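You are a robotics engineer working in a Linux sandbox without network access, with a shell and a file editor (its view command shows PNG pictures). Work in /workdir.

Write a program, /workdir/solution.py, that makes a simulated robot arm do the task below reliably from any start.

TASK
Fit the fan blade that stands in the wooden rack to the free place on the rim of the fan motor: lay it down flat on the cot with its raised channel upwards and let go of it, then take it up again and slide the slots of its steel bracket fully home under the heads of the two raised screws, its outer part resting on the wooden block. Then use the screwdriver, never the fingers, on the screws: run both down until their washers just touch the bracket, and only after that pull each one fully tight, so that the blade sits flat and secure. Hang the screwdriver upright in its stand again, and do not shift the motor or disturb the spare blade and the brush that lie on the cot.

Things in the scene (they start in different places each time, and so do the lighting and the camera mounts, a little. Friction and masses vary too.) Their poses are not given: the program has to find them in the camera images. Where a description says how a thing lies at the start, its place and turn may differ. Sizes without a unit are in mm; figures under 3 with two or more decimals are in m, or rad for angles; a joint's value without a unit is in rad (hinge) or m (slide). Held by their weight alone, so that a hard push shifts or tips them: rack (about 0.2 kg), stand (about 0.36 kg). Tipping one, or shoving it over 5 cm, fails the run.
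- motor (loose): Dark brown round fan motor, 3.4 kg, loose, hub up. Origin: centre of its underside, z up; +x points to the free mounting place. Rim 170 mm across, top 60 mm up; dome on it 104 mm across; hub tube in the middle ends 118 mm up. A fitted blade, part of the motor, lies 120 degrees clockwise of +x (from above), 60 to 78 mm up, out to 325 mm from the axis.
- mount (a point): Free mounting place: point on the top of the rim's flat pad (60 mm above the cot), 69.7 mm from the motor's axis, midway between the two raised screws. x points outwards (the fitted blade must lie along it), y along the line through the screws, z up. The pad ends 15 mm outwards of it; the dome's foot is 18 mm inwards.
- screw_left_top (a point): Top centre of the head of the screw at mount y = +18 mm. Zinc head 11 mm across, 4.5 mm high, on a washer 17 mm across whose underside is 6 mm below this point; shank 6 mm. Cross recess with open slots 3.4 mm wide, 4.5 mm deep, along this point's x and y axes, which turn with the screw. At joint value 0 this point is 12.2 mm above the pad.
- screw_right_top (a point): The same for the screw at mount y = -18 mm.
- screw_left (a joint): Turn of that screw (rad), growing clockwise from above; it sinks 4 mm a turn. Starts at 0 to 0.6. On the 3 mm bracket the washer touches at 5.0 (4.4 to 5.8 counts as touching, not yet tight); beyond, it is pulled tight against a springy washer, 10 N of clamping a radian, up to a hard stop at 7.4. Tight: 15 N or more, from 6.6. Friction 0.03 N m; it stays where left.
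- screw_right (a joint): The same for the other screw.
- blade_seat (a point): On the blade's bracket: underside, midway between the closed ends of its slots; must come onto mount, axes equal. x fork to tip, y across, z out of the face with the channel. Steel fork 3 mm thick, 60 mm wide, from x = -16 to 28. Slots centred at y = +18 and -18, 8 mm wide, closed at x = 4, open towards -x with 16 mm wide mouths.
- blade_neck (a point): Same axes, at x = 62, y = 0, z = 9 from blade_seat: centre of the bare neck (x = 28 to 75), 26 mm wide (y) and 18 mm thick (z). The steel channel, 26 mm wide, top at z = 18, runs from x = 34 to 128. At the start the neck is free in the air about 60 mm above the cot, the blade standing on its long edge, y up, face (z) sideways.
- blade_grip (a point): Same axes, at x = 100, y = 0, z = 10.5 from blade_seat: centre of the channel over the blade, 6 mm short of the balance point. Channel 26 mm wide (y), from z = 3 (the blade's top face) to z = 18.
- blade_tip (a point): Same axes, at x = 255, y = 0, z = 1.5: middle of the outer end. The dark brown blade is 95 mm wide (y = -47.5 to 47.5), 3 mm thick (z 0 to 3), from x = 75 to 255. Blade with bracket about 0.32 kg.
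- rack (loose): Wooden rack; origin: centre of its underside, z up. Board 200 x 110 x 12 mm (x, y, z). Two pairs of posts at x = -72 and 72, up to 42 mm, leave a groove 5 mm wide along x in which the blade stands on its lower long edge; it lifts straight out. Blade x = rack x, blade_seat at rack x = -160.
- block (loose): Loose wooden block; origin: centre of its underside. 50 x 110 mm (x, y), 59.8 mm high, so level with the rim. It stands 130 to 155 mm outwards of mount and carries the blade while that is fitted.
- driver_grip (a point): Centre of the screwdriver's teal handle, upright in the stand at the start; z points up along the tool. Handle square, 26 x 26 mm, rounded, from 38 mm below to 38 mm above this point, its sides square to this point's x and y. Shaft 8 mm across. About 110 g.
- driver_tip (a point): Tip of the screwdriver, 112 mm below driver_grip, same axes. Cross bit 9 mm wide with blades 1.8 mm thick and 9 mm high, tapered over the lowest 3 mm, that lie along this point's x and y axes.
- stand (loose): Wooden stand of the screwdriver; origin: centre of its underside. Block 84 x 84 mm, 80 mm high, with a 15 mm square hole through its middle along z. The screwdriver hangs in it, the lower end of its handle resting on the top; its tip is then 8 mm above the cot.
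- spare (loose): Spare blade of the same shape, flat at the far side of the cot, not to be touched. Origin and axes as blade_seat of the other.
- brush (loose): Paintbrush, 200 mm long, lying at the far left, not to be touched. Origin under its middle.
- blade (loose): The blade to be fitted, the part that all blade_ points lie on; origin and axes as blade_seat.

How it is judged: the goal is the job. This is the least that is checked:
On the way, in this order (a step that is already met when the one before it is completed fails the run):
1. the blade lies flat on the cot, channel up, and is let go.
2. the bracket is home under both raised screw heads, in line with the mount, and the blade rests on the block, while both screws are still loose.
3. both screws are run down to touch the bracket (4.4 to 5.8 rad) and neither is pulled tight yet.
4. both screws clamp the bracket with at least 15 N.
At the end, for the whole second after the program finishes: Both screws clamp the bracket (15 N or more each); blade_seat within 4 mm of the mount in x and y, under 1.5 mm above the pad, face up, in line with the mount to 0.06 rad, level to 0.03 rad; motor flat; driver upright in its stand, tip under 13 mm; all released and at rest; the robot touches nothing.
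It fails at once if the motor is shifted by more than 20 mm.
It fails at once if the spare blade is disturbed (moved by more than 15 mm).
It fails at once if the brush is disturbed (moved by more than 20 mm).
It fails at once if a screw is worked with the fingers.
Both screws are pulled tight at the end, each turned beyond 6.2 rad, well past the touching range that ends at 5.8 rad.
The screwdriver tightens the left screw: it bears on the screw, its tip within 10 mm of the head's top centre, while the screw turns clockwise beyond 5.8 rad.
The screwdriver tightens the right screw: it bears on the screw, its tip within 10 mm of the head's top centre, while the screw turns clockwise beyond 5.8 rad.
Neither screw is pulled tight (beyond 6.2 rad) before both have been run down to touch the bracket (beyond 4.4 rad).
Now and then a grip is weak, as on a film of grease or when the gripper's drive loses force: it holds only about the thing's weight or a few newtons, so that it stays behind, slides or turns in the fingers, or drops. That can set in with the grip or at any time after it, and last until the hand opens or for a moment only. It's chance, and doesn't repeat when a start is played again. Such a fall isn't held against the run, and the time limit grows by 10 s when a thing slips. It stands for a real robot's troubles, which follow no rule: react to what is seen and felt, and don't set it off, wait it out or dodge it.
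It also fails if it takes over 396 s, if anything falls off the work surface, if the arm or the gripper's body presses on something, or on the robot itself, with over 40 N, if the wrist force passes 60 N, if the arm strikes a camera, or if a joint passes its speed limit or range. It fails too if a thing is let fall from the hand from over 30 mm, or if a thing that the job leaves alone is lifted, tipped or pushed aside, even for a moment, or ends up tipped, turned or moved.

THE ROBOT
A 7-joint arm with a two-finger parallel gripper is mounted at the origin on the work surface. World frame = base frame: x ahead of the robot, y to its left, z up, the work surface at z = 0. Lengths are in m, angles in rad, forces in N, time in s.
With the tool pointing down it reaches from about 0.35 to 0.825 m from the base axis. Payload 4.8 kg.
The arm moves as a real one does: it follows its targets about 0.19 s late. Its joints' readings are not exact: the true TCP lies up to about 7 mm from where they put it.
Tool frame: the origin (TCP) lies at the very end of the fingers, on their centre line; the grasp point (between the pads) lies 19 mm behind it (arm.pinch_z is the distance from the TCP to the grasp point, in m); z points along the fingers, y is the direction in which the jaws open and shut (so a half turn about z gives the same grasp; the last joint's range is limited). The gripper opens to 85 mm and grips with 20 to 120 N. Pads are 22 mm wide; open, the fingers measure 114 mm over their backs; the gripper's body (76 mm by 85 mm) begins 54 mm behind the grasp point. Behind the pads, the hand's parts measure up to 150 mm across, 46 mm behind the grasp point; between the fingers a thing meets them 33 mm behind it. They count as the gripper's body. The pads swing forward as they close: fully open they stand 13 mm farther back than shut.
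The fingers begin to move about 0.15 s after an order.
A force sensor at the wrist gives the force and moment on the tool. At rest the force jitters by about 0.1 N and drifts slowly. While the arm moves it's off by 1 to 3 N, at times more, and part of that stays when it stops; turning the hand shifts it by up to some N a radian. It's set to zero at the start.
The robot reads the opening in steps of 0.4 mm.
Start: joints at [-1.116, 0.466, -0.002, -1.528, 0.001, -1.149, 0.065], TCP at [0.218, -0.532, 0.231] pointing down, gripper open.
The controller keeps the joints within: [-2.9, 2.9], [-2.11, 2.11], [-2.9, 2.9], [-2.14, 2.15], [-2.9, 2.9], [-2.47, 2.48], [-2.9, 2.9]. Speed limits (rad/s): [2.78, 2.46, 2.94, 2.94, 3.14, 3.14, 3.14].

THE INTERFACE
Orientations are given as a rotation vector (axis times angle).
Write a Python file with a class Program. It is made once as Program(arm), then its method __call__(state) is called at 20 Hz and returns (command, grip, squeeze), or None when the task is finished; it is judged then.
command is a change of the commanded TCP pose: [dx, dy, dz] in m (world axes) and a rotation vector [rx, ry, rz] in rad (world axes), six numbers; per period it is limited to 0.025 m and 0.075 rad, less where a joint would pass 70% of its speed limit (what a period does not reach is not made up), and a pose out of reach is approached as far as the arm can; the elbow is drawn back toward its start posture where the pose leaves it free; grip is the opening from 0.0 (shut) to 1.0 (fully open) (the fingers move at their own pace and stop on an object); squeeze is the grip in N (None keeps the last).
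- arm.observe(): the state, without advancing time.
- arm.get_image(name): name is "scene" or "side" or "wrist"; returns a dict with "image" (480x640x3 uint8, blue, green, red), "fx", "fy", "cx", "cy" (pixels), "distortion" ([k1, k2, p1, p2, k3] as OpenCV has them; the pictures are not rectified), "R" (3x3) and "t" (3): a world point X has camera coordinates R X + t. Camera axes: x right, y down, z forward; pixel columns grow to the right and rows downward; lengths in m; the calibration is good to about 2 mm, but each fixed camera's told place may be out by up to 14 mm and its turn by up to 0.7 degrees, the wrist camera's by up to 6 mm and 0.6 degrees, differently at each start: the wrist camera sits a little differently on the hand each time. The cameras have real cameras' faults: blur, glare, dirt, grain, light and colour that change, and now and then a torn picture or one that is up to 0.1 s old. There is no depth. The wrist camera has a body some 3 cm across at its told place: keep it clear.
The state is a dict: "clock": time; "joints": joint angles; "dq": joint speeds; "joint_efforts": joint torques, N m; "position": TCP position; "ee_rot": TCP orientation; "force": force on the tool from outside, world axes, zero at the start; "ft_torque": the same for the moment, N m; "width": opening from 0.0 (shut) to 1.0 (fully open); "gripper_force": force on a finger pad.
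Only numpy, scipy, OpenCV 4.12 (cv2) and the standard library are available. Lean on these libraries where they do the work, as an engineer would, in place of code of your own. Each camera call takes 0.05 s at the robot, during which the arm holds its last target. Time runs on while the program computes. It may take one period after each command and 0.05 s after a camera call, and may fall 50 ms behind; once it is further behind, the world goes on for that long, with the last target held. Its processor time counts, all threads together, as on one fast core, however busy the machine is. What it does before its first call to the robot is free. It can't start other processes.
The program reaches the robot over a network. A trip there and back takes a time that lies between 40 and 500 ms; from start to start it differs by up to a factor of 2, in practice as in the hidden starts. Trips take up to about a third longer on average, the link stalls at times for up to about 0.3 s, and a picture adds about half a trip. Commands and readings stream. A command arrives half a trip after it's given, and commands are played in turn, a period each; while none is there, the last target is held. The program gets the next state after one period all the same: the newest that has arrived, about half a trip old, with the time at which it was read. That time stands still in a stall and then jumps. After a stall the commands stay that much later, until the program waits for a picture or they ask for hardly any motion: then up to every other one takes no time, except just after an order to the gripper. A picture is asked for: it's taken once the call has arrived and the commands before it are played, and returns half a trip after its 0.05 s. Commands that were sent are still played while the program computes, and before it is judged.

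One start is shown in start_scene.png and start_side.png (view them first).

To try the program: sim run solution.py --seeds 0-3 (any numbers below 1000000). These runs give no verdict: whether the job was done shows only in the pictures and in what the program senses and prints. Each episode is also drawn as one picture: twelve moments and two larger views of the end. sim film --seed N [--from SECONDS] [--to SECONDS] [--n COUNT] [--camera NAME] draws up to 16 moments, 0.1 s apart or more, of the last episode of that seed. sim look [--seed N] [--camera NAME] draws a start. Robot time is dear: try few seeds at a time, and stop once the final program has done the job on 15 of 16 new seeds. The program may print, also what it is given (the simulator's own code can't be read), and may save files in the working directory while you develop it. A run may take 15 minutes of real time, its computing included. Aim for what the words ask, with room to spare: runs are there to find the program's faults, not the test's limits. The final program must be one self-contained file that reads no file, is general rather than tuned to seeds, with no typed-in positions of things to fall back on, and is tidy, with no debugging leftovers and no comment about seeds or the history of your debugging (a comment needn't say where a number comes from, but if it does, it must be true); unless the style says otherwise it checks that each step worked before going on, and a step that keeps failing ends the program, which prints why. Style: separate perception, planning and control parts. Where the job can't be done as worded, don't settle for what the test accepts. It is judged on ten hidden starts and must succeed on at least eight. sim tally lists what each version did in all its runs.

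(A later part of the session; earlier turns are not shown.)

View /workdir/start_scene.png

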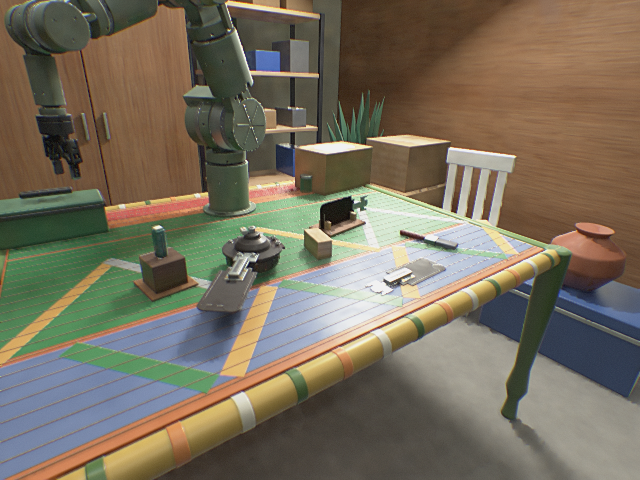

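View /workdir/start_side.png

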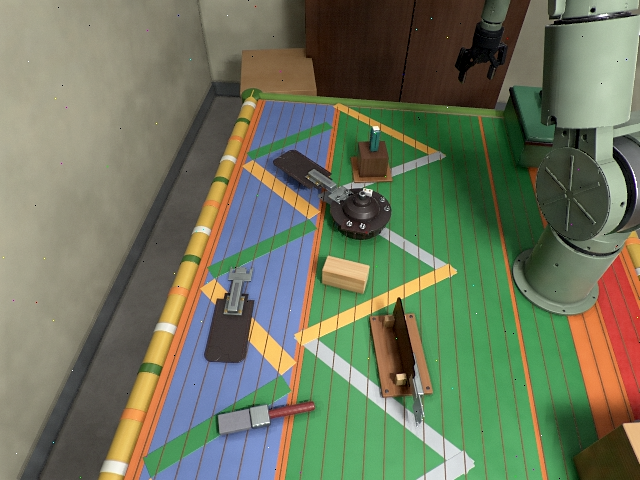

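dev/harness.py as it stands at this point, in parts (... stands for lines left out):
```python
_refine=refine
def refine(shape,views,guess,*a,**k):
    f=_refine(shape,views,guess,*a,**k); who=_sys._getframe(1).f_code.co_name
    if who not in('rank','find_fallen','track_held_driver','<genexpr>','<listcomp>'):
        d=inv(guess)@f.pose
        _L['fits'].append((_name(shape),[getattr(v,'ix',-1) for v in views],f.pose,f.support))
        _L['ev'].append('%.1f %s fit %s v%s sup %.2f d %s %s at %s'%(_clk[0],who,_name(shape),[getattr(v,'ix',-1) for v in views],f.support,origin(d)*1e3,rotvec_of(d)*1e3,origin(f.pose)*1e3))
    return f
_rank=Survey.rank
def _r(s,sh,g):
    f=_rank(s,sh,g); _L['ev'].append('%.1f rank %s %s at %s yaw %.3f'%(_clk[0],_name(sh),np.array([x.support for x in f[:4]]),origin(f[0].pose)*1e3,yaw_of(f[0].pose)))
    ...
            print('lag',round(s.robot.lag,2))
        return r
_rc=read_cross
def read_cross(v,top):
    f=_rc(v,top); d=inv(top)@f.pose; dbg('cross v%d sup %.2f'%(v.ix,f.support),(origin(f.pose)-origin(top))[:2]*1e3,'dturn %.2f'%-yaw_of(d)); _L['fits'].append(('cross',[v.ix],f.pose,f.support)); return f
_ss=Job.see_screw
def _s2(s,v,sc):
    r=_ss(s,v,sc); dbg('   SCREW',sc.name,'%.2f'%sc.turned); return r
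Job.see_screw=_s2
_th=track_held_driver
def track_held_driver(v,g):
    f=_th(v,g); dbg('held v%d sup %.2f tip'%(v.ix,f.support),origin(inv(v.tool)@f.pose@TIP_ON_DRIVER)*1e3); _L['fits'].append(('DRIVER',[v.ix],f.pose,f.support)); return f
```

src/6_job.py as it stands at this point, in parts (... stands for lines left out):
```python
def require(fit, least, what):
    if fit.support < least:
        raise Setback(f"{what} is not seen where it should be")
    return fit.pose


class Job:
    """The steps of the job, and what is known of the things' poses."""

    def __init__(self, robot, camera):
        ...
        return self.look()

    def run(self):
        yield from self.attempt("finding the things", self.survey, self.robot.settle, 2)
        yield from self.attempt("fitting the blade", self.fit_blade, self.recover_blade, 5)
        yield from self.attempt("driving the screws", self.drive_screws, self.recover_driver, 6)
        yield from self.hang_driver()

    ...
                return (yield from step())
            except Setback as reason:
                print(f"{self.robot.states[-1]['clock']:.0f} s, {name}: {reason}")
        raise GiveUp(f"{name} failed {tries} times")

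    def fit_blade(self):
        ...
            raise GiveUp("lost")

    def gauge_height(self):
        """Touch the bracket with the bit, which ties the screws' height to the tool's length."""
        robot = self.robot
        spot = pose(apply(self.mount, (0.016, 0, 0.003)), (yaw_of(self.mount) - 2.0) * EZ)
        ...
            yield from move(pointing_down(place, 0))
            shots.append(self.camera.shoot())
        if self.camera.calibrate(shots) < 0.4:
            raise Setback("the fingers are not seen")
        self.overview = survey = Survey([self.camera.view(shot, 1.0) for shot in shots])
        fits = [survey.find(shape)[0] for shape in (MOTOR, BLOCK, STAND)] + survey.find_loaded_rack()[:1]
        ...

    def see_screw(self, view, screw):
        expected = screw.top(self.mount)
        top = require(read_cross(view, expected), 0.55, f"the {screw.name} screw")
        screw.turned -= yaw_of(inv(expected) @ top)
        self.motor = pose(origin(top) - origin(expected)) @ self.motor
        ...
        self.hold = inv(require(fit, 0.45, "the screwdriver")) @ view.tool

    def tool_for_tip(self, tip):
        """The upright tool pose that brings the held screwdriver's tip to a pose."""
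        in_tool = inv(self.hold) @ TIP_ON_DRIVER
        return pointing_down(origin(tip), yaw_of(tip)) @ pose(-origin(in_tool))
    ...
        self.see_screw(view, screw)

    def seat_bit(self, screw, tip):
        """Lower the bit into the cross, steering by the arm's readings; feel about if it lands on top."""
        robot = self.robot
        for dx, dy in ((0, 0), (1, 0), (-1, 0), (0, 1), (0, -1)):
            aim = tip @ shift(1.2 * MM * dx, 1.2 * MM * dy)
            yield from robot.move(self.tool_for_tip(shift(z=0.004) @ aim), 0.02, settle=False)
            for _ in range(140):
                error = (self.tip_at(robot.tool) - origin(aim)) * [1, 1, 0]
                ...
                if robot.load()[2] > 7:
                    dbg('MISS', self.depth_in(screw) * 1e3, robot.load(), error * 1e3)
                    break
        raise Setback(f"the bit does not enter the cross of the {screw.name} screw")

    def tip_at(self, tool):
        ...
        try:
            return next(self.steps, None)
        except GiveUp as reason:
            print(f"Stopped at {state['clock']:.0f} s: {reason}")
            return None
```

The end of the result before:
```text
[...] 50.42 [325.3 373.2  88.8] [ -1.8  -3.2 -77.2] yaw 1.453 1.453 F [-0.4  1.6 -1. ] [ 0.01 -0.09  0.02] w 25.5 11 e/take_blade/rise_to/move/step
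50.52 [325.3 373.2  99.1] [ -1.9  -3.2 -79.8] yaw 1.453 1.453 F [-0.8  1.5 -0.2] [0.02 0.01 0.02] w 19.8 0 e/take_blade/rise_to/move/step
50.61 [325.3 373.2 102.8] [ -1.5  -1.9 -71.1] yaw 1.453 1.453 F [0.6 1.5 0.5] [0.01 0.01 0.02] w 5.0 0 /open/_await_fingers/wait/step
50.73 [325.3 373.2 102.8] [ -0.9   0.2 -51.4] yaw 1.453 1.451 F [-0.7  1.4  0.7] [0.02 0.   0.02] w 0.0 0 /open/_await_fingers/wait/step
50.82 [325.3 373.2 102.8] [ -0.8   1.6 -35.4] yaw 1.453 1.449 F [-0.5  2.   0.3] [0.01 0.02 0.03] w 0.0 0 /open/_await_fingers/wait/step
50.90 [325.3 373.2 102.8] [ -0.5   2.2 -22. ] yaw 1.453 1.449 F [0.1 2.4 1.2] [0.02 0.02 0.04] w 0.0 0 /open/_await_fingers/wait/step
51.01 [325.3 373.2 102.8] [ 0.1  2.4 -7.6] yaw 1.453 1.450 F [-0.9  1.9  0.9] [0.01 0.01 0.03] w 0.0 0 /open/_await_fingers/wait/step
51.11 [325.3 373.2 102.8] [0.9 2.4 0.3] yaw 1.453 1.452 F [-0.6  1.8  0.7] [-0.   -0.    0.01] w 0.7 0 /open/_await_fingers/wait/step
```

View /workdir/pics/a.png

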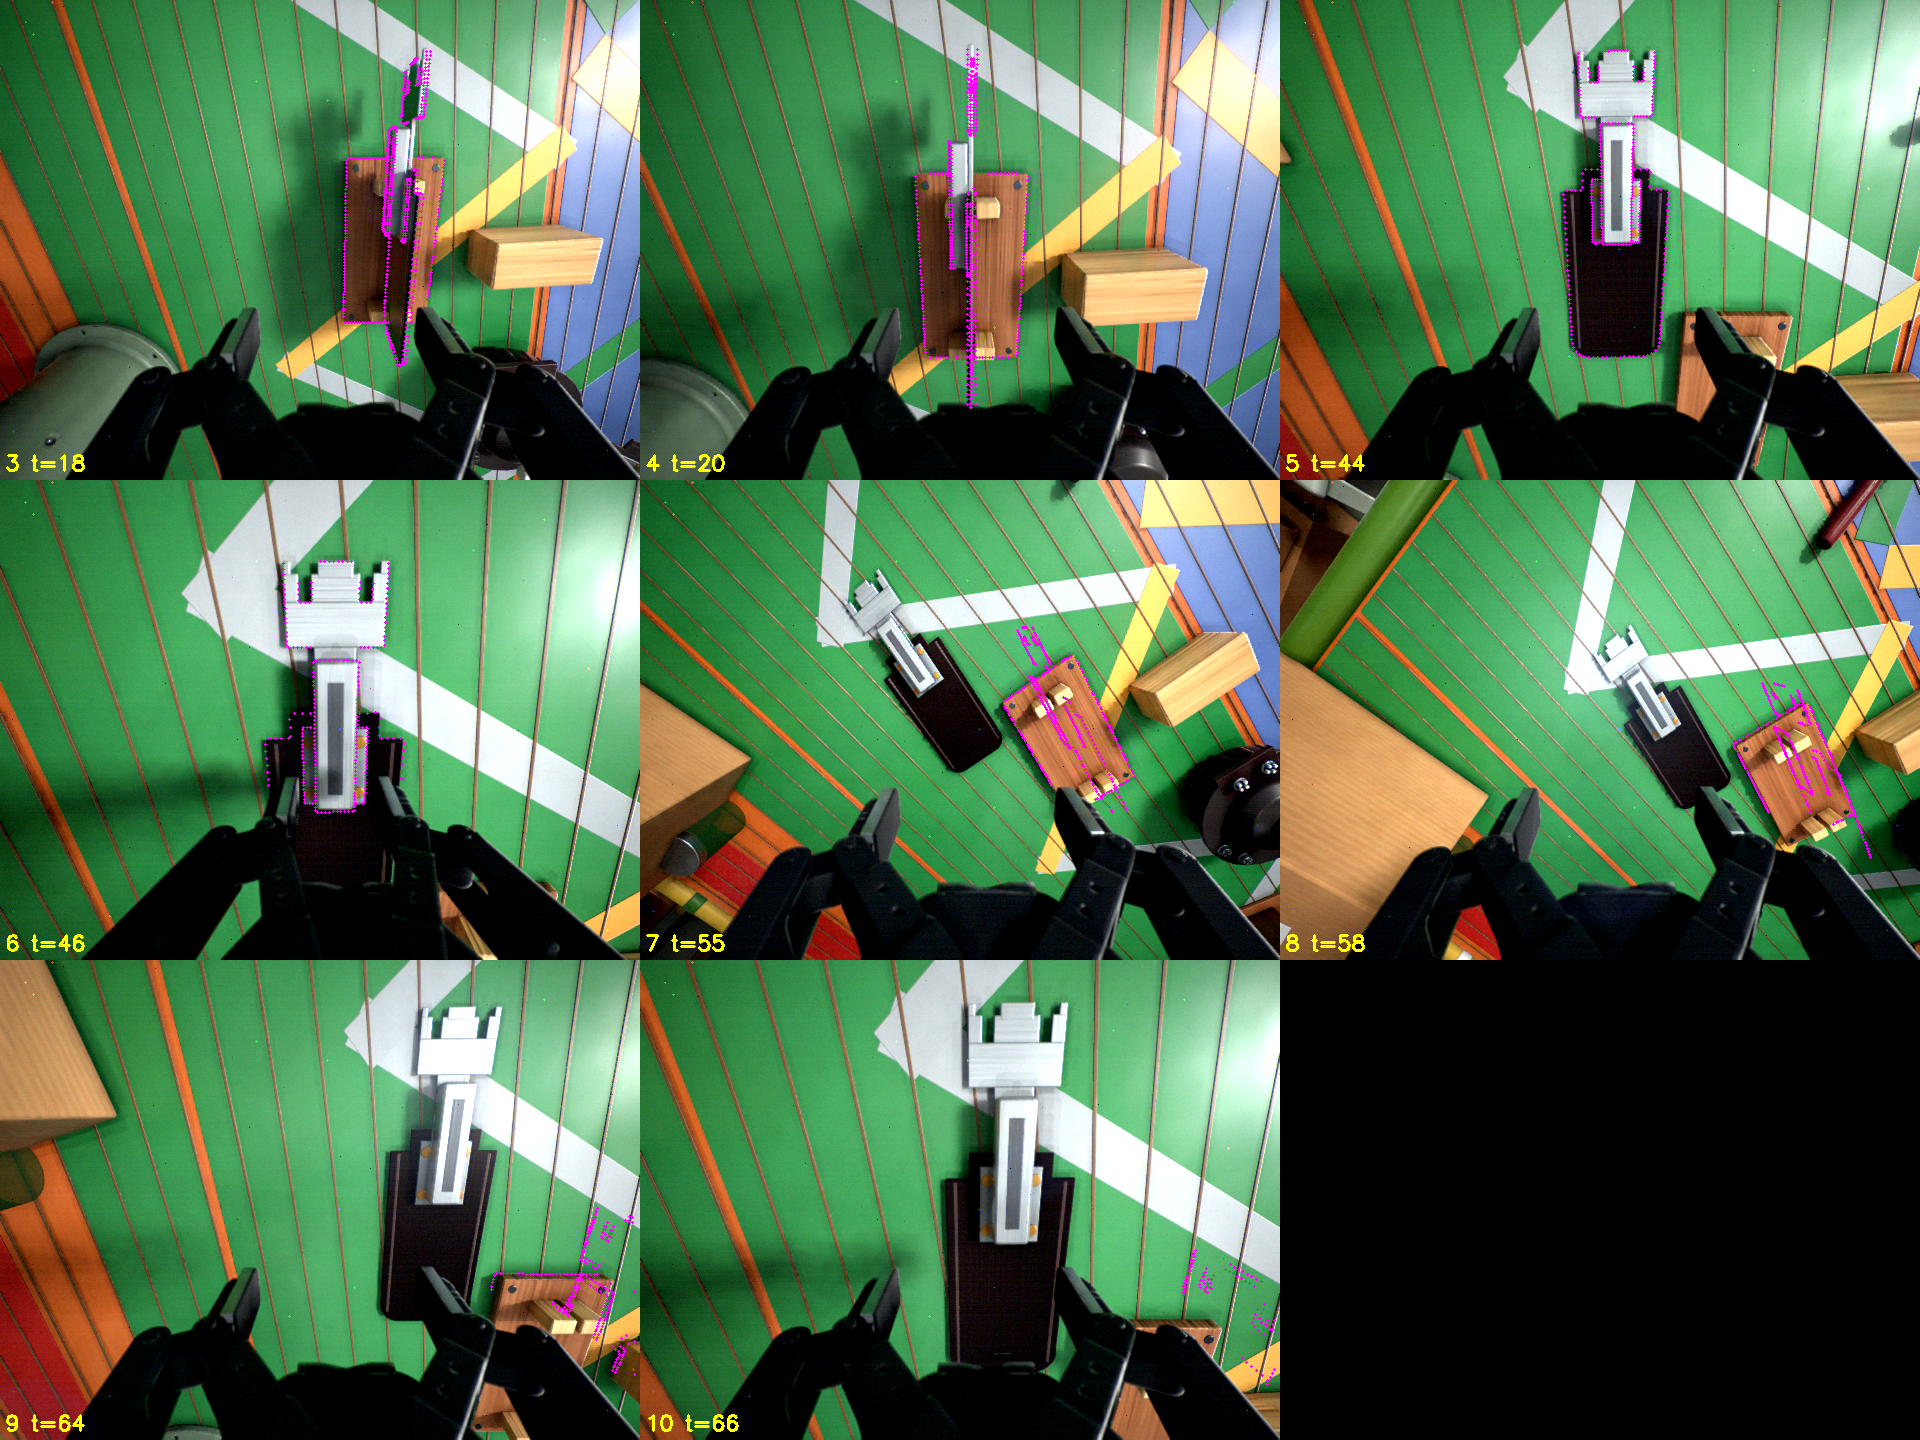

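```bash
cd /workdir && cp -r src dev/src_old && python3 - <<'E'
import sys;sys.path.insert(0,'dev')
from ed import *
sub(S,"MOTOR = motor_shape()","CHANNEL_END = Shape(2.0).path([(90, 22), (131, 22), (131, -22), (90, -22)], 4)\nMOTOR = motor_shape()")
cut(V,"def track_held_driver","def read_cross",'''def best_fit(fits):
    return max(fits, key=lambda fit: fit.support, default=Fit(None, 0.0))


def spread_in(T, shifts, turns):
    """Uncertainties along the axes that the pose T is given in, restated along T's own axes."""
    return (np.array([shifts, turns]) @ np.abs(T[:3, :3])).ravel()


def track_held(shape, view, hold):
    """The fit of a thing in the hand, and whether it has plainly slid or turned between the pads."""
    guess, pads = view.tool @ inv(hold), apply(hold, (0, 0, -0.015))

    def fit(slide):
        spread = spread_in(inv(hold), (slide, 0.0002, slide), (0.002, 12 * slide, 0.015))
        return refine(shape, [view], guess, spread, 2 + 4 * slide / MM, pads)

    near, far = fit(0.0005), best_fit(map(fit, (0.002, 0.005, 0.012)))
    before, after = (view.project(apply(T, view.edges_of(shape, guess)[0])) for T in (near.pose, far.pose))
    moved = far.support > near.support + 0.1 and np.abs(after - before).max(initial=0) > 3
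    return far if moved else near, moved


''')
sub(V,'''    return Fit(top @ pose(np.array([column - 22, row - 22, 0]) * cell * MM, angles[k] * EZ), scores.max())''',
'''    before, here, after = scores[:, row, column].take([k - 1, k, k + 1], mode="wrap")
    angle = angles[k] + np.pi / 96 * 0.5 * (after - before) / max(2 * here - before - after, 1e-6)
    return Fit(top @ pose(np.array([column - 22, row - 22, 0]) * cell * MM, angle * EZ), here)''')
sub(V,'''        points, tangents = apply(rest, shape.points), shape.tangents @ rest[:3, :3].T
''','''        points, tangents = apply(rest, shape.seen_from(10 * rest[2, :3])), shape.tangents @ rest[:3, :3].T
''')
cut(V,"    def rank(","    def find_loaded_rack",'''    def choose(self, shape, guesses):
        """The best fit from the guesses."""
        fits = []
        for guess in guesses:
            fit = refine(shape, self.views, guess, [0.01, 0.01, 0.003, 0.003, 0.003, 0.1], 6, shape.points.mean(0))
            fits.append(self._discounted(shape, fit))
        return best_fit(fits)

    def find(self, shape):
        return self.choose(shape, self.candidates(shape, np.eye(4), 3))

    def find_fallen(self, shape, rest, earlier):
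        """A dropped thing, perhaps leaning on others, leaving out what the survey `earlier` showed."""
        fits, middle = [], shape.points.mean(0)
        for height in (0.0, 0.03, 0.06):
            for T in self.candidates(shape, shift(z=height) @ rest, 4):
                for scale in (1.0, 0.5):
                    spread = scale * spread_in(T, (0.005, 0.005, 0.01), (0.12, 0.12, 0.04))
                    T, support = refine(shape, self.views, T, spread, 14 * scale, middle)
                sunken = apply(T, shape.points)[:, 2].min() < -0.008
                if not sunken and refine(shape, earlier.views, T, [0.002] * 6, 4).support < 0.75 * support:
                    fits.append(self._discounted(shape, Fit(T, support)))
        return best_fit(fits)

''')
sub(V,"self.rank(LOADED_RACK","self.choose(LOADED_RACK")
sub(V,'''max((refine(FINGERS, views, shift(x), [0.004] * 3 + [0.003, 0.003, 0.006], 10)
                   for x in (-0.004, 0, 0.004)), key=lambda fit: fit.support)''','''best_fit(refine(FINGERS, views, shift(x), [0.004] * 3 + [0.003, 0.003, 0.006], 10)
                       for x in (-0.004, 0, 0.004))''')

sub(G,"def inv(T):",'''def turn_about(point, rotvec):
    return pose(point, rotvec) @ pose(np.negative(point))


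def inv(T):''')
sub(PL,'''def plan_laying_place(scene):''','''def lowest_point(shape, T):
    return apply(T, shape.points)[:, 2].min()


def plan_laying_place(scene):''')
cut(PL,"class Screw:","def tool_path",'''def plan_hanging(stand, hold):
    """A reachable tool pose at which the held screwdriver hangs upright in the stand."""
    place = origin(stand @ DRIVER_IN_STAND)
    tools = (pose(place, (bearing_of(stand) + a) * EZ) @ hold for a in (0, -0.8, -1.4, -2.0))
    return next((T for T in tools if reachable(T, shift(z=0.16) @ T)), None)


def plan_pickup(driver, scene):
    """A lying screwdriver's pose, and a slanting hold on it with which it can also be hung up."""
    driver = max((driver @ turn(EZ, k * np.pi / 2) for k in range(4)), key=lambda T: T[2, 0])
    taken = [(scene.motor, MOTOR_BODY), (scene.stand, STAND), (scene.block, BLOCK), (scene.rack, RACK),
             (scene.mount, BLADE), (scene.motor @ FITTED_ON_MOTOR, BLADE)]
    hand = np.vstack([low + (high - low) * np.indices((4, 4, 4)).reshape(3, -1).T / 3
                      for low, high in hand_solids(0.5)])
    for slant in (0.8, 1.0, 1.2):
        hold = shift(-0.002, 0, 0.004) @ turn(EY, slant) @ turn(EX, np.pi)
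        tool = driver @ hold
        clear = not any(shape.contains(apply(inv(T) @ tool, hand)) for T, shape in taken)
        if clear and reachable(tool, tool @ shift(z=-0.08)) and plan_hanging(scene.stand, hold) is not None:
            return driver, hold
    return None


class Screw:
    """One of the two screws, and how far it is believed to be turned."""

    TOUCHING, TIGHT = 5.03, 6.6
    SINKING = 0.004 / (2 * np.pi)
    RECESS = 0.0045
    PLAY = 0.26                 # the bit turns this far in the cross before it drives

    def __init__(self, name, side):
        self.name, self.side, self.turned = name, side, 0.3

    def top(self, mount):
        return mount @ pose((0, self.side, 0.0122 - self.SINKING * self.turned), -self.turned * EZ)


def plan_stroke(top):
    """The bit's pose on the screw that leaves the last joint most room, and that room."""
    neutral = bearing_of(top) + 0.07
    tip = squared_to(top, neutral + 2.7 - np.pi / 4)
    return tip, wrap(yaw_of(tip) - neutral) + 2.55


# The elbow swings out in proportion to the hand's rate of turn. Were that rate to fall or level
# off, the big joints would reverse or stick and jolt the bit, so a stroke only ever speeds up.

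def running_rates(angle, room):
    """Rate of turn in each period of running a screw down; 0.85 s of room is kept for lifting off."""
    rates = 0.2 + 0.04 * np.arange(0, 15, PERIOD)
    swept = np.cumsum(rates) * PERIOD
    return rates[(swept < angle + Screw.PLAY) & (swept + 0.85 * rates < room)]


def tightening_rates(slack, room):
    """Slow while the pressure builds up, then one quick pull; 0.5 s of room is kept for lifting off."""
    t = np.arange(0, 15, PERIOD)
    rates = np.minimum((0.12 if slack > 0.6 else 0.03) + 0.015 * t + 3 * np.maximum(t - 4.5, 0), 1.48)
    return rates[np.cumsum(rates) * PERIOD + 0.5 * rates < room + 0.2]


''')
sub(PL,"        bearing = np.arctan2(T[1, 3], T[0, 3]) + 0.07\n        return bearing + wrap(yaw_of(T) - bearing)","        neutral = bearing_of(T) + 0.07\n        return neutral + wrap(yaw_of(T) - neutral)")
sub(PL,"np.arctan2(goal[1, 3], goal[0, 3])","bearing_of(goal)")
sub(PL,"def footprint(",'''def reachable(*tools):
    return all(joints_for(tool) is not None for tool in tools)


def footprint(''')
sub(PL,'''        tools = [leaning(flat, RELEASE_LEAN) @ EDGE_GRASP, flat @ shift(0.02, -0.02) @ CHANNEL_GRASP]
        if all(joints_for(tool) is not None for tool in tools):''','''        if reachable(leaning(flat, RELEASE_LEAN) @ EDGE_GRASP, flat @ shift(0.02, -0.02) @ CHANNEL_GRASP):''')
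sub(G,"def wrap(",'''def bearing_of(T):
    return np.arctan2(T[1, 3], T[0, 3])


def wrap(''')
sub(S,"turn(EZ, -2 * np.pi / 3) @ MOUNT_ON_MOTOR, solid","FITTED_ON_MOTOR, solid")
sub(S,"BLADE_IN_RACK = ","FITTED_ON_MOTOR = turn(EZ, -2 * np.pi / 3) @ MOUNT_ON_MOTOR\nBLADE_IN_RACK = ")
sub(S,"\nRACK = ","\nMOTOR_BODY = Shape().solid(-80, 80, -50, 50, 0, 60).solid(-50, 50, -80, 80, 0, 60).solid(-40, 40, -40, 40, 60, 118)\nRACK = ")
sub(S,"    def seen_from(",'''    def contains(self, points):
        """Whether any of the points lies in one of the boxes."""
        return ((points[:, None] > self.solids[:, 0]) & (points[:, None] < self.solids[:, 1])).all(2).any()

    def seen_from(''')

sub(C,"maxlen=40)    # as commanded in the last two seconds","maxlen=20)    # as commanded in the last second")
sub(C,"        self.lag = 0.8 ","        self.firm = False           # whether the grip on it is still to be trusted\n        self.lag = 0.8 ")
sub(C,"pose(point + PERIOD * velocity, PERIOD * rotation) @ pose(-point) @ self.target","pose(PERIOD * velocity) @ turn_about(point, PERIOD * rotation) @ self.target")
sub(C,'''axis=0).max() < 0.4 * MM:
                return
''','''axis=0).max() < 0.4 * MM:
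                if np.linalg.norm(origin(self.target) - origin(self.tool)) > 0.008:
                    self.target = self.tool     # the controller has cut some commands short
                return
''')
sub(C,'''        self.grip, self.squeeze = 0.0, self.GENTLE
''','''        self.tare()
        self.grip, self.squeeze = 0.0, self.GENTLE
''')
sub(C,'''        self.squeeze, self.least_width = squeeze, max(0.0005, width - 0.012)
''','''        self.squeeze, self.least_width, self.firm = squeeze, max(0.0005, width - 0.012), True

    def check_grip(self, moved=False):
        """Give up trust in the grip if it has lost force or the thing has moved in it."""
        if moved or self.mean("gripper_force", 4) < 0.5 * min(self.squeezes):
            self.firm = False
            raise Setback("it slides in the fingers" if moved else "the grip is weak")

    def lift(self, weight=None):
        """Raise the grasped thing a little and feel whether it comes along; if not, let go."""
        try:
            yield from self.move(shift(z=0.008) @ self.target, 0.03)
            self.check_grip(moved=weight is not None and -self.load(6)[2] < 0.55 * weight)
        except Setback:
            yield from self.open(0.045)
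            raise
''')
E
cat > src/6_job.py <<'E'

# ------------------------------------------------------------------- the job

def require(fit, least, what):
    if fit.support < least:
        raise Setback(f"{what} is not seen")
    return fit.pose


def need(result, otherwise):
    if result is None:
        raise Setback(otherwise)
    return result


class Job:
    """The steps of the job, and what is known of the things' poses."""

    BLADE_WEIGHT = 3.1
    LAST_STROKE = 335.0             # no pull on a screw is begun later than this

    def __init__(self, robot, camera):
        self.robot, self.camera = robot, camera
        self.overview = self.motor = self.rack = self.block = self.stand = self.blade = None
        self.hold = None            # the tool's pose in the frame of the thing it holds
        self.laid = False           # whether the blade has been seen lying free on the cot
        self.screws = [Screw("left", 0.018), Screw("right", -0.018)]

    @property
    def mount(self):
        return levelled(self.motor @ MOUNT_ON_MOTOR)

    @property
    def clock(self):
        return self.robot.states[-1]["clock"]

    def run(self):
        yield from self.attempt("finding the things", self.survey, self.robot.settle, 3)
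        yield from self.attempt("fitting the blade", self.fit_blade, self.recover_blade, 5)
        yield from self.attempt("driving the screws", self.drive_screws, self.recover_driver, 6)
        yield from self.attempt("putting the screwdriver away", self.put_driver_away, self.recover_driver, 4)
        for screw in self.screws:
            if screw.turned < Screw.TIGHT:
                raise GiveUp(f"the {screw.name} screw would not turn beyond {screw.turned:.2f} rad")
        print(f"Done at {self.clock:.0f} s:", ", ".join(f"{s.name} screw at {s.turned:.2f} rad" for s in self.screws))

    def attempt(self, name, step, recover, tries):
        for count in range(tries):
            try:
                if count:
                    yield from recover()
                return (yield from step())
            except Setback as reason:
                print(f"{self.clock:.0f} s, {name}: {reason}")
        raise GiveUp(f"{name} failed {tries} times")

    # Looking

    def look_from(self, tool, **pace):
        yield from self.robot.move(tool, settle=False, **pace)
        yield from self.robot.wait(0.7)
        self.robot.tare()
        return self.camera.view(self.camera.shoot(), self.robot.opening)

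    def survey(self):
        shots = []
        for k, place in enumerate([(0.45, -0.25, 0.30), (0.55, 0.0, 0.34), (0.42, 0.25, 0.30)]):
            move = self.robot.move if k else self.robot.measure_lag
            yield from move(pointing_down(place, 0))
            shots.append(self.camera.shoot())
        if self.camera.calibrate(shots) < 0.4:
            raise Setback("the fingers are not seen")
        self.overview = Survey([self.camera.view(shot, 1.0) for shot in shots])
        self.motor = require(self.overview.find(MOTOR), 0.42, "the motor")
        self.block = require(self.overview.find(BLOCK), 0.35, "the block")
        self.stand = require(self.overview.find(STAND), 0.42, "the stand")
        self.rack = require(self.overview.find_loaded_rack(), 0.42, "the rack")
        self.blade = self.rack @ BLADE_IN_RACK

    def look_around(self):
        """Rise with the empty hand and survey its surroundings."""
        robot = self.robot
        yield from robot.open(0.045)
        yield from robot.rise_to(0.2)
        yield from robot.open(FULL_OPENING, wait=False)
        around = turn(EZ, bearing_of(robot.tool)) @ shift(np.clip(np.hypot(*origin(robot.tool)[:2]), 0.45, 0.7))
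        views = []
        for place in ((-0.04, -0.07, 0.27), (0.02, 0.07, 0.27)):
            views.append((yield from self.look_from(around @ pointing_down(place, 0))))
        return Survey(views)

    def see_mount(self, view):
        fit = refine(MOTOR, [view], self.motor, [0.003, 0.003, 0.002, 0.001, 0.001, 0.005], 10, (0.07, 0, 0.06))
        self.motor = require(fit, 0.35, "the motor")

    def see_screw(self, view, screw):
        expected = screw.top(self.mount)
        top = require(read_cross(view, expected), 0.55, f"the {screw.name} screw")
        screw.turned -= yaw_of(inv(expected) @ top)
        self.motor = pose(origin(top) - origin(expected)) @ self.motor
        return top

    def see_racked_blade(self, views):
        spread = [0.006, 0.0005, 0.001, 0.04, 0.01, 0.002]
        return refine(BLADE, views, self.rack @ BLADE_IN_RACK, spread, 12, (0.16, -0.035, 0))

    def see_hold(self, shape, view):
        """Whether the thing has moved in the hand; if so, its new place there is noted."""
        fit, moved = track_held(shape, view, self.hold)
        if moved:
            self.hold = inv(fit.pose) @ view.tool
        return moved

    # The blade

    def fit_blade(self):
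        if tilt_of(self.blade) > 1.2:
            yield from self.unrack_blade()
            yield from self.lay_blade()
        yield from self.take_blade()
        if not self.laid:
            yield from self.set_blade_down()
            yield from self.take_blade()
        yield from self.slide_blade_home()
        yield from self.inspect_bracket()

    def unrack_blade(self):
        """Pinch the standing blade's upper edge and lift it out."""
        robot = self.robot
        grasp = self.blade @ EDGE_GRASP
        grasp = pointing_down(origin(grasp), yaw_of(grasp))
        views = []
        for offset in (shift(-0.03, -0.07, -0.10), shift(-0.02, 0, -0.05)):
            views.append((yield from self.look_from(grasp @ offset)))
        self.rack = refine(LOADED_RACK, views, self.rack, [0.004, 0.004, 0.003, 0.003, 0.003, 0.02]).pose
        self.hold = EDGE_GRASP
        grasp = require(self.see_racked_blade(views), 0.42, "the blade in the rack") @ self.hold
        yield from robot.open(0.03, wait=False)
        yield from robot.move(grasp @ shift(z=-0.035), settle=False)
        yield from robot.move(grasp, 0.06)
        yield from robot.grasp(0.003, 50, 0.0022)
        yield from robot.lift(self.BLADE_WEIGHT)
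        yield from robot.move(shift(z=0.05) @ grasp, 0.06, settle=False)

    def lay_blade(self):
        """Lean the blade over, stand its lower edge on the cot, and let the other edge down on a finger."""
        robot = self.robot
        flat = need(plan_laying_place(self), "there is no room to lay the blade down")
        down = leaning(flat, RELEASE_LEAN) @ EDGE_GRASP
        self.see_hold(BLADE, (yield from self.look_from(shift(z=0.09) @ down)))
        clearance = 0.007 + 1.5 * max(0.0, -lowest_point(BLADE, down @ inv(self.hold)))
        yield from robot.move(shift(z=clearance) @ down, 0.1)
        robot.tare()
        contact = need((yield from robot.touch(-EZ, clearance + 0.009, 1.8, 0.003)), "the cot is not felt")
        flat = shift(z=contact[2, 3] - down[2, 3]) @ flat
        gap = 0.026
        for u in progress(0.8, 0.3):    # the lower pad stays where it is while the upper one lifts off
            yield from robot.open(0.003 + u * gap, wait=False)
            yield from robot.step(contact @ shift(y=-u * gap / 2))
        for T in lowering_path(flat, gap):
            yield from robot.step(T)
        self.blade = flat @ shift(y=0.01)
        yield from robot.move(pose(0.025 * flat[:3, 1]) @ robot.target, 0.025, settle=False)
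        yield from robot.rise_to(0.08)

    def take_blade(self):
        """Take the lying blade by its channel."""
        robot = self.robot
        if not reachable(self.blade @ CHANNEL_GRASP):
            raise Setback("the blade lies out of reach")
        yield from robot.open(FULL_OPENING, wait=False)
        view = yield from self.look_from(self.blade @ shift(0.03, 0, 0.10) @ CHANNEL_GRASP)
        fit = refine(BLADE, [view], self.blade, [0.008, 0.01, 0.002, 0.003, 0.003, 0.06], 24, (0.1, 0, 0))
        self.blade = require(fit, 0.45, "the blade")
        yield from robot.open(0.044, wait=False)
        view = yield from self.look_from(self.blade @ shift(z=0.025) @ CHANNEL_GRASP)
        self.blade = refine(BLADE, [view], self.blade, [0.003, 0.003, 0.002, 0.003, 0.003, 0.02], 8, (0.1, 0, 0)).pose
        self.laid |= tilt_of(self.blade) < 0.03 and self.blade[2, 3] < 0.008
        yield from robot.move(self.blade @ CHANNEL_GRASP, 0.04)
        yield from robot.grasp(0.025, 70)
        self.hold = CHANNEL_GRASP
        x, y, z = origin(inv(self.mount) @ self.blade)
        if abs(x) < 0.026 and abs(y) < 0.03 and abs(z) < 0.005:     # draw the fork from under the screw heads
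            yield from robot.move(pose((0.027 - x) * self.blade[:3, 0] + MM * EZ) @ robot.target, 0.02)
        yield from robot.lift(self.BLADE_WEIGHT)
        yield from robot.rise_to(0.11)

    def set_blade_down(self):
        """Put the blade, held by its channel, flat on the cot."""
        robot = self.robot
        flat = need(plan_laying_place(self), "there is no room to lay the blade down")
        yield from robot.rise_to(0.13)
        self.see_hold(BLADE, (yield from self.look_from(shift(z=0.12) @ flat @ self.hold)))
        yield from robot.move(shift(z=0.008) @ flat @ self.hold, 0.1)
        robot.tare()
        need((yield from robot.touch(-EZ, 0.016, 2.0, 0.0012)), "the cot is not felt")
        yield from robot.open(0.044)
        self.blade = flat
        yield from robot.rise_to(0.08)

    def slide_blade_home(self):
        """Set the blade on the pad and the block, and push it inwards until the slots' ends are felt."""
        robot = self.robot
        for place in (shift(0.035, 0, 0.06), shift(0.026, 0, 0.008)):
            view = yield from self.look_from(self.mount @ place @ self.hold)
            self.see_mount(view)
            self.see_hold(BLADE, view)
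            spread = [0.003, 0.001, 0.001, 0.003, 0.03, 0.01]
            fit = refine(BLADE, [view], view.tool @ inv(self.hold), spread, 12, (0.1, 0, 0.012))
            self.hold = inv(require(fit, 0.45, "the blade in the hand")) @ view.tool
            if tilt_of(fit.pose) > 0.035:
                raise Setback("the blade has turned in the fingers")
            self.hold = pointing_down(origin(self.hold), yaw_of(self.hold))
        inwards = -self.mount[:3, 0]
        yield from robot.move(self.mount @ shift(0.026, 0, 0.003) @ self.hold, 0.01)
        contact = need((yield from robot.touch(-EZ, 0.01, 2.0)), "the block is not felt")
        yield from robot.move(shift(z=0.0005) @ contact)
        if (yield from robot.touch(inwards, 0.021, 4.0, 0.006)) is None:
            yield from robot.touch(inwards, 0.008, 4.0, 0.002)
        self.blade = robot.tool @ inv(self.hold)
        yield from robot.open(0.044)
        yield from robot.rise_to(0.10)

    def inspect_bracket(self):
        yield from self.robot.open(FULL_OPENING, wait=False)
        view = yield from self.look_from(self.mount @ pointing_down((0.06, 0, 0.06), np.pi))
        self.see_mount(view)
        fit = refine(BLADE, [view], self.blade, [0.005, 0.003, 0.001, 0.003, 0.003, 0.03], 12)
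        self.blade = require(fit, 0.45, "the blade on the mount")
        error = inv(self.mount) @ self.blade
        if (np.abs(origin(error)) > (0.002, 0.0025, 0.004)).any() or abs(yaw_of(error)) > 0.03:
            raise Setback("the bracket is not home")
        for screw in self.screws:
            self.see_screw(view, screw)

    def recover_blade(self):
        """Put the blade down if it is still held, or else find where it has got to."""
        if self.robot.holding:
            yield from self.robot.settle()
            return (yield from self.lay_blade() if tilt_of(self.blade) > 1.2 else self.set_blade_down())
        survey = yield from self.look_around()
        self.relocate(survey)
        fallen = survey.find_fallen(BLADE, np.eye(4), self.overview)
        blade = require(best_fit([fallen, self.see_racked_blade(survey.views)]), 0.45, "the blade")
        if tilt_of(blade) < 1.2 and refine(CHANNEL_END, survey.views, blade, [0.001] * 6, 3).support < 0.3:
            raise Setback("the blade has fallen with its channel downwards")
        middle = shift(0.1)
        self.blade = levelled(blade @ middle) @ inv(middle) if tilt_of(blade) < 0.05 else blade

    def relocate(self, survey):
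        """Follow the light things that a fall may have nudged."""
        def followed(shape, T):
            fit = survey.choose(shape, [T])
            return fit.pose if fit.support > 0.5 else T

        self.rack, self.stand = followed(RACK, self.rack), followed(STAND, self.stand)

    # The screwdriver

    def see_hung_driver(self, views):
        hung = levelled(self.stand @ DRIVER_IN_STAND)
        fit = best_fit(refine(HUNG_DRIVER, views, hung @ turn(EZ, a), [0.002, 0.002, 0.001, 0.003, 0.003, 0.15], 10)
                       for a in (-0.5, 0, 0.5))
        return refine(HUNG_DRIVER, views, fit.pose, [0.001, 0.001, 0.001, 0.003, 0.003, 0.02], 4)

    def inspect_stand(self):
        """Look at the stand from above; returns the pose of the screwdriver in it."""
        yield from self.robot.open(FULL_OPENING, wait=False)
        yield from self.robot.rise_to(0.19)
        stand = squared_to(self.stand, bearing_of(self.stand))
        views = []
        for x, z in ((-0.07, 0.20), (0.0, 0.18)):
            views.append((yield from self.look_from(pointing_down(apply(stand, (x, 0, z)), yaw_of(stand)))))
        self.stand = refine(STAND, views, stand, [0.003, 0.003, 0.003, 0.003, 0.003, 0.02], 6, (0, 0, 0.08)).pose
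        return require(self.see_hung_driver(views), 0.5, "the screwdriver in its stand")

    def take_driver(self):
        robot = self.robot
        driver = yield from self.inspect_stand()
        yield from robot.open(0.05, wait=False)
        yield from robot.move(levelled(driver) @ DRIVER_GRASP, 0.06)
        yield from robot.grasp(0.025, 70)
        self.hold = pointing_down(origin(inv(driver) @ robot.tool) * [1, 0, 1], 0)
        yield from robot.lift()
        yield from robot.move(shift(z=0.07) @ robot.target, 0.06, settle=False)
        yield from robot.rise_to(0.27)

    def hang_driver(self):
        robot = self.robot
        yield from robot.rise_to(0.27)
        for height in (0.16, 0.105):
            hung = need(plan_hanging(self.stand, self.hold), "the stand is out of reach with this hold")
            view = yield from self.look_from(shift(z=height) @ hung)
            self.hold = inv(require(track_held(DRIVER, view, self.hold)[0], 0.35, "the screwdriver")) @ view.tool
        self.stand = refine(STAND, [view], self.stand, [0.003, 0.003, 0.001, 0.002, 0.002, 0.02], 6, (0, 0, 0.08)).pose
        hung = need(plan_hanging(self.stand, self.hold), "the stand is out of reach with this hold")
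        yield from robot.move(shift(z=0.078) @ hung, 0.04, settle=False)
        if (yield from robot.touch(-EZ, 0.007, 5.0, 0.003)) is not None:
            raise Setback("the bit misses the hole of the stand")
        yield from robot.move(shift(z=0.004) @ hung, 0.04)
        robot.tare()
        yield from robot.touch(-EZ, 0.005, 2.0)
        yield from robot.open(0.06)
        yield from robot.move(robot.target @ shift(z=-0.06), 0.1, settle=False)

    def put_driver_away(self):
        if self.robot.holding:
            yield from self.hang_driver()
        driver = yield from self.inspect_stand()
        if (inv(self.stand @ DRIVER_IN_STAND) @ driver)[2, 3] > 0.004:
            raise Setback("the screwdriver does not hang all the way down")

    def recover_driver(self):
        """Draw back if the grip is sound; else get the screwdriver into its stand for a fresh grip."""
        robot = self.robot
        if robot.holding:
            yield from robot.move(shift(z=0.03) @ robot.target, 0.05)
            if robot.firm:
                return
        else:
            survey = yield from self.look_around()
            self.relocate(survey)
            if self.see_hung_driver(survey.views).support > 0.55:
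                return
            fallen = survey.find_fallen(DRIVER, shift(z=0.013) @ turn(EY, -np.pi / 2), self.overview)
            yield from self.pick_driver_up(require(fallen, 0.42, "the fallen screwdriver"))
        yield from self.hang_driver()

    def pick_driver_up(self, driver):
        robot = self.robot
        views = []
        for distance in (0.14, 0.06):
            driver, self.hold = need(plan_pickup(driver, self), "the screwdriver lies where it cannot be taken")
            above = driver @ self.hold @ shift(z=-distance)
            if not views:
                yield from robot.move(shift(z=0.08) @ above, settle=False)
            views.append((yield from self.look_from(above)))
            driver = refine(DRIVER, views, driver, [0.003, 0.003, 0.003, 0.02, 0.02, 0.04]).pose
        yield from robot.open(0.042)
        yield from robot.move(driver @ self.hold @ shift(z=-0.008), 0.04)
        robot.tare()
        yield from robot.touch(robot.target[:3, 2], 0.008, 3.0, 0.0015)
        yield from robot.grasp(0.025, 70)
        self.hold = inv(driver) @ robot.tool
        self.hold[1, 3] = 0
        yield from robot.lift()

    # The screws

    def tool_for_tip(self, tip):
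        """The upright tool pose that brings the held screwdriver's tip to a pose."""
        return pointing_down(origin(tip), yaw_of(tip)) @ pose(-origin(inv(self.hold) @ TIP_ON_DRIVER))

    def tip_at(self, tool):
        return origin(tool @ inv(self.hold) @ TIP_ON_DRIVER)

    def depth_in(self, screw):
        return screw.top(self.mount)[2, 3] - self.tip_at(self.robot.tool)[2]

    def drive_screws(self):
        if not self.robot.holding:
            yield from self.take_driver()
        yield from self.gauge_height()
        for screw in self.screws:
            if screw.turned < Screw.TOUCHING - 0.15:
                yield from self.work(screw, self.run_down, Screw.TOUCHING - 0.15, 4)
            if screw.turned < Screw.TOUCHING - 0.15:
                raise Setback(f"the {screw.name} screw does not run down")
        yield from self.inspect_alignment()
        for screw in self.screws:
            yield from self.work(screw, self.tighten, Screw.TIGHT + 0.3, 3)

    def gauge_height(self):
        """Touch the bracket with the bit, which ties the screws' height to the tool's length."""
        robot = self.robot
        spot = pose(apply(self.mount, (0.016, 0, 0.003)), (yaw_of(self.mount) - 2.0) * EZ)
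        yield from robot.move(self.tool_for_tip(shift(z=0.1) @ spot), settle=False)
        view = yield from self.look_from(self.tool_for_tip(shift(z=0.04) @ spot))
        fit, moved = track_held(DRIVER, view, self.hold)
        self.hold = inv(fit.pose) @ view.tool
        robot.check_grip(moved or fit.support < 0.35)
        yield from robot.move(self.tool_for_tip(shift(z=0.005) @ spot), 0.04, settle=False)
        contact = need((yield from robot.touch(-EZ, 0.011, 3.0, 0.002)), "the bit does not find the bracket")
        self.motor = shift(z=self.tip_at(contact)[2] + 0.0003 - spot[2, 3]) @ self.motor
        yield from robot.move(shift(z=0.025) @ contact, 0.05, settle=False)

    def inspect_alignment(self):
        above = pose(apply(self.mount, (0, 0, 0.06)), (yaw_of(self.mount) - 1.5) * EZ)
        view = yield from self.look_from(self.tool_for_tip(above), spin=1.5)
        motor = refine(MOTOR, [view], self.motor, [0.002, 0.002, 0.001, 0.001, 0.001, 0.03], 12, (0.07, 0, 0.06))
        blade = refine(BLADE, [view], self.mount, [0.002, 0.002, 0.001, 0.003, 0.003, 0.03], 12)
        if min(motor.support, blade.support) > 0.45:
            self.motor = turn_about(origin(self.mount), yaw_of(motor.pose @ inv(self.motor)) * EZ) @ self.motor
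            skew = yaw_of(inv(motor.pose) @ blade.pose)
            if abs(skew) > 0.07:
                raise GiveUp(f"the blade has swung {abs(skew):.2f} rad out of line with the mount")

    def work(self, screw, stroke, goal, strokes):
        """Read the screw and turn it by turns, until it is seen to have reached the goal."""
        for left in range(strokes, -1, -1):
            tip, _ = plan_stroke(screw.top(self.mount))
            view = yield from self.look_from(self.tool_for_tip(shift(z=0.026) @ tip), spin=1.5)
            self.robot.check_grip(self.see_hold(DRIVER, view))
            tip, room = plan_stroke(self.see_screw(view, screw))
            if screw.turned >= goal or not left or self.clock > self.LAST_STROKE:
                return
            yield from self.seat_bit(screw, tip)
            yield from stroke(screw, room)
            yield from self.robot.move(shift(z=0.02) @ self.robot.target, 0.06, settle=False)

    def seat_bit(self, screw, tip):
        """Lower the bit into the cross, steering by the arm's readings; feel about if it lands on top.

        The hand rights itself from a slight lean on the way, which sets the joints moving in
        the directions that the stroke will need.
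        """
        robot = self.robot
        for dx, dy in ((0, 0), (1, 0), (-1, 0), (0, 1), (0, -1)):
            aim = shift(z=0.004) @ tip @ shift(1.2 * MM * dx, 1.2 * MM * dy)
            lean = turn_about(origin(aim), -0.03 * np.cross(EZ, outwards(origin(aim))))
            yield from robot.move(lean @ self.tool_for_tip(aim), 0.03, settle=bool(dx or dy))
            for _ in range(140):
                error = (self.tip_at(robot.tool) - origin(aim)) * [1, 1, 0]
                trim = -0.5 * error * (np.linalg.norm(error) < 1.1 * MM)    # larger ones are passing stiction
                yield from robot.swivel(self.tip_at(robot.target), 0, 0.005, trim - 0.0018 * EZ)
                if robot.load()[2] > 7:
                    break
                if self.depth_in(screw) > 0.0022:
                    return
        raise Setback(f"the bit does not enter the cross of the {screw.name} screw")

    def turn_bit(self, screw, rates, press, follow):
        """Turn the seated bit, pressing it down and giving way sideways; `follow` is told the angle."""
        robot = self.robot
        swept, yaw = 0.0, yaw_of(robot.tool)
        for k, rate in enumerate(rates):
            sinking = rate * Screw.SINKING * (screw.turned < 6.0) + 0.0015 * (k < 12)
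            yield from robot.swivel(self.tip_at(robot.target), rate, 0.002, robot.yielding(press) - sinking * EZ)
            swept, yaw = swept + wrap(yaw - yaw_of(robot.tool)), yaw_of(robot.tool)
            screw.turned = max(screw.turned, follow(swept))
            robot.check_grip(moved=self.depth_in(screw) > Screw.RECESS + 0.003)
            if np.linalg.norm(robot.load()) > 42:
                raise Setback("the bit jams")

    def run_down(self, screw, room):
        """Turn the loose screw towards touching, as far as the wrist allows, and lift off while turning."""
        robot, before = self.robot, screw.turned
        rates = running_rates(Screw.TOUCHING + 0.05 - before, room)
        yield from self.turn_bit(screw, rates, 3, lambda swept: before + swept - Screw.PLAY)
        shortfall = (Screw.RECESS - self.depth_in(screw)) / Screw.SINKING   # the head should have sunk with the turn
        gain = rates.sum() * PERIOD - Screw.PLAY - (shortfall if shortfall > 1.1 else 0)
        screw.turned = before + max(gain, 0)
        for k in range(16):
            yield from robot.swivel(self.tip_at(robot.target), rates[-1] + 0.002 * k, 0.004, 0.008 * EZ)

    def tighten(self, screw, room):
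        """Pull the screw round until the bit skips; the torque tells in which quarter turn it is."""
        robot = self.robot
        rates = tightening_rates(Screw.TIGHT - screw.turned, room)
        yield from self.turn_bit(screw, rates, 25, lambda _: min(Screw.TOUCHING + 6 * robot.moment()[2], Screw.TIGHT))
        for k in range(10):
            away = -robot.pressing_direction() if k < 3 else EZ
            yield from robot.swivel(self.tip_at(robot.target), rates[-1], 0.004, 0.02 * away)


class Program:
    def __init__(self, arm):
        self.robot = Robot(arm.observe())
        self.steps = Job(self.robot, WristCamera(arm)).run()

    def __call__(self, state):
        self.robot.states.append(state)
        try:
            return next(self.steps, None)
        except GiveUp as reason:
            print(f"Stopped at {state['clock']:.0f} s: {reason}")
            return None
E
python3 - <<'E'
import sys;sys.path.insert(0,'/workdir/dev')
from ed import *
H='/workdir/dev/harness.py'
sub(H,"('rank','find_fallen','track_held_driver',","('choose','find_fallen','fit',")
cut(H,"_rank=Survey.rank","_view=",'''def _wrapS(n):
    o=getattr(Survey,n)
    def w(s,sh,*a):
        f=o(s,sh,*a)
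        if f.pose is None: dbg(n,'none');return f
        dbg(n,_name(sh),'%.2f'%f.support,origin(f.pose)*1e3,'yaw %.3f tilt %.2f'%(yaw_of(f.pose),tilt_of(f.pose)));_L['fits'].append((_name(sh),[v.ix for v in s.views],f.pose,f.support)); return f
    setattr(Survey,n,w)
_wrapS('choose');_wrapS('find_fallen')
''')
s=open(H).read();s=s[:s.index('_th=track')]+'''_th=track_held
def track_held(sh,v,h):
    f,m=_th(sh,v,h);d=h@inv(v.tool)@f.pose; dbg('held %s v%d sup %.2f'%(_name(sh),v.ix,f.support),'MOVED' if m else '',origin(d)*1e3,rotvec_of(d)*1e3,'tip',origin(inv(v.tool)@f.pose@TIP_ON_DRIVER)*1e3); _L['fits'].append((_name(sh),[v.ix],f.pose,f.support)); return f,m
_tb_=Job.turn_bit
def _tbit(s,sc,rates,press,fo):
    dbg('SEATED',s.robot.load());pk=0;lat=0
    for c in _tb_(s,sc,rates,press,fo):
        yield c;pk=max(pk,s.robot.moment()[2]);lat=max(lat,np.linalg.norm(s.robot.moment()[:2])/.24)
    dbg('END swept %.2f turned %.2f depth %.2f Fz %.0f peak %.3f lat %.1f'%(rates.sum()*PERIOD,sc.turned,s.depth_in(sc)*1e3,s.robot.load()[2],pk,lat))
Job.turn_bit=_tbit
'''
open(H,'w').write(s)
E
cat > dev/x8.py <<'E'
_t2=Job.turn_bit;_pr=[25,25,33,25,18,12]
def _t3(s,sc,rates,press,fo): yield from _t2(s,sc,rates,press if press<5 else _pr.pop(0),fo)
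Job.turn_bit=_t3
E
bash dev/go.sh 4-5 dev/x8.py; cd dev; for s in 4 5; do python3 show.py $s 'range(0)' | cut -c1-170; done; python3 pk.py 4 5
```

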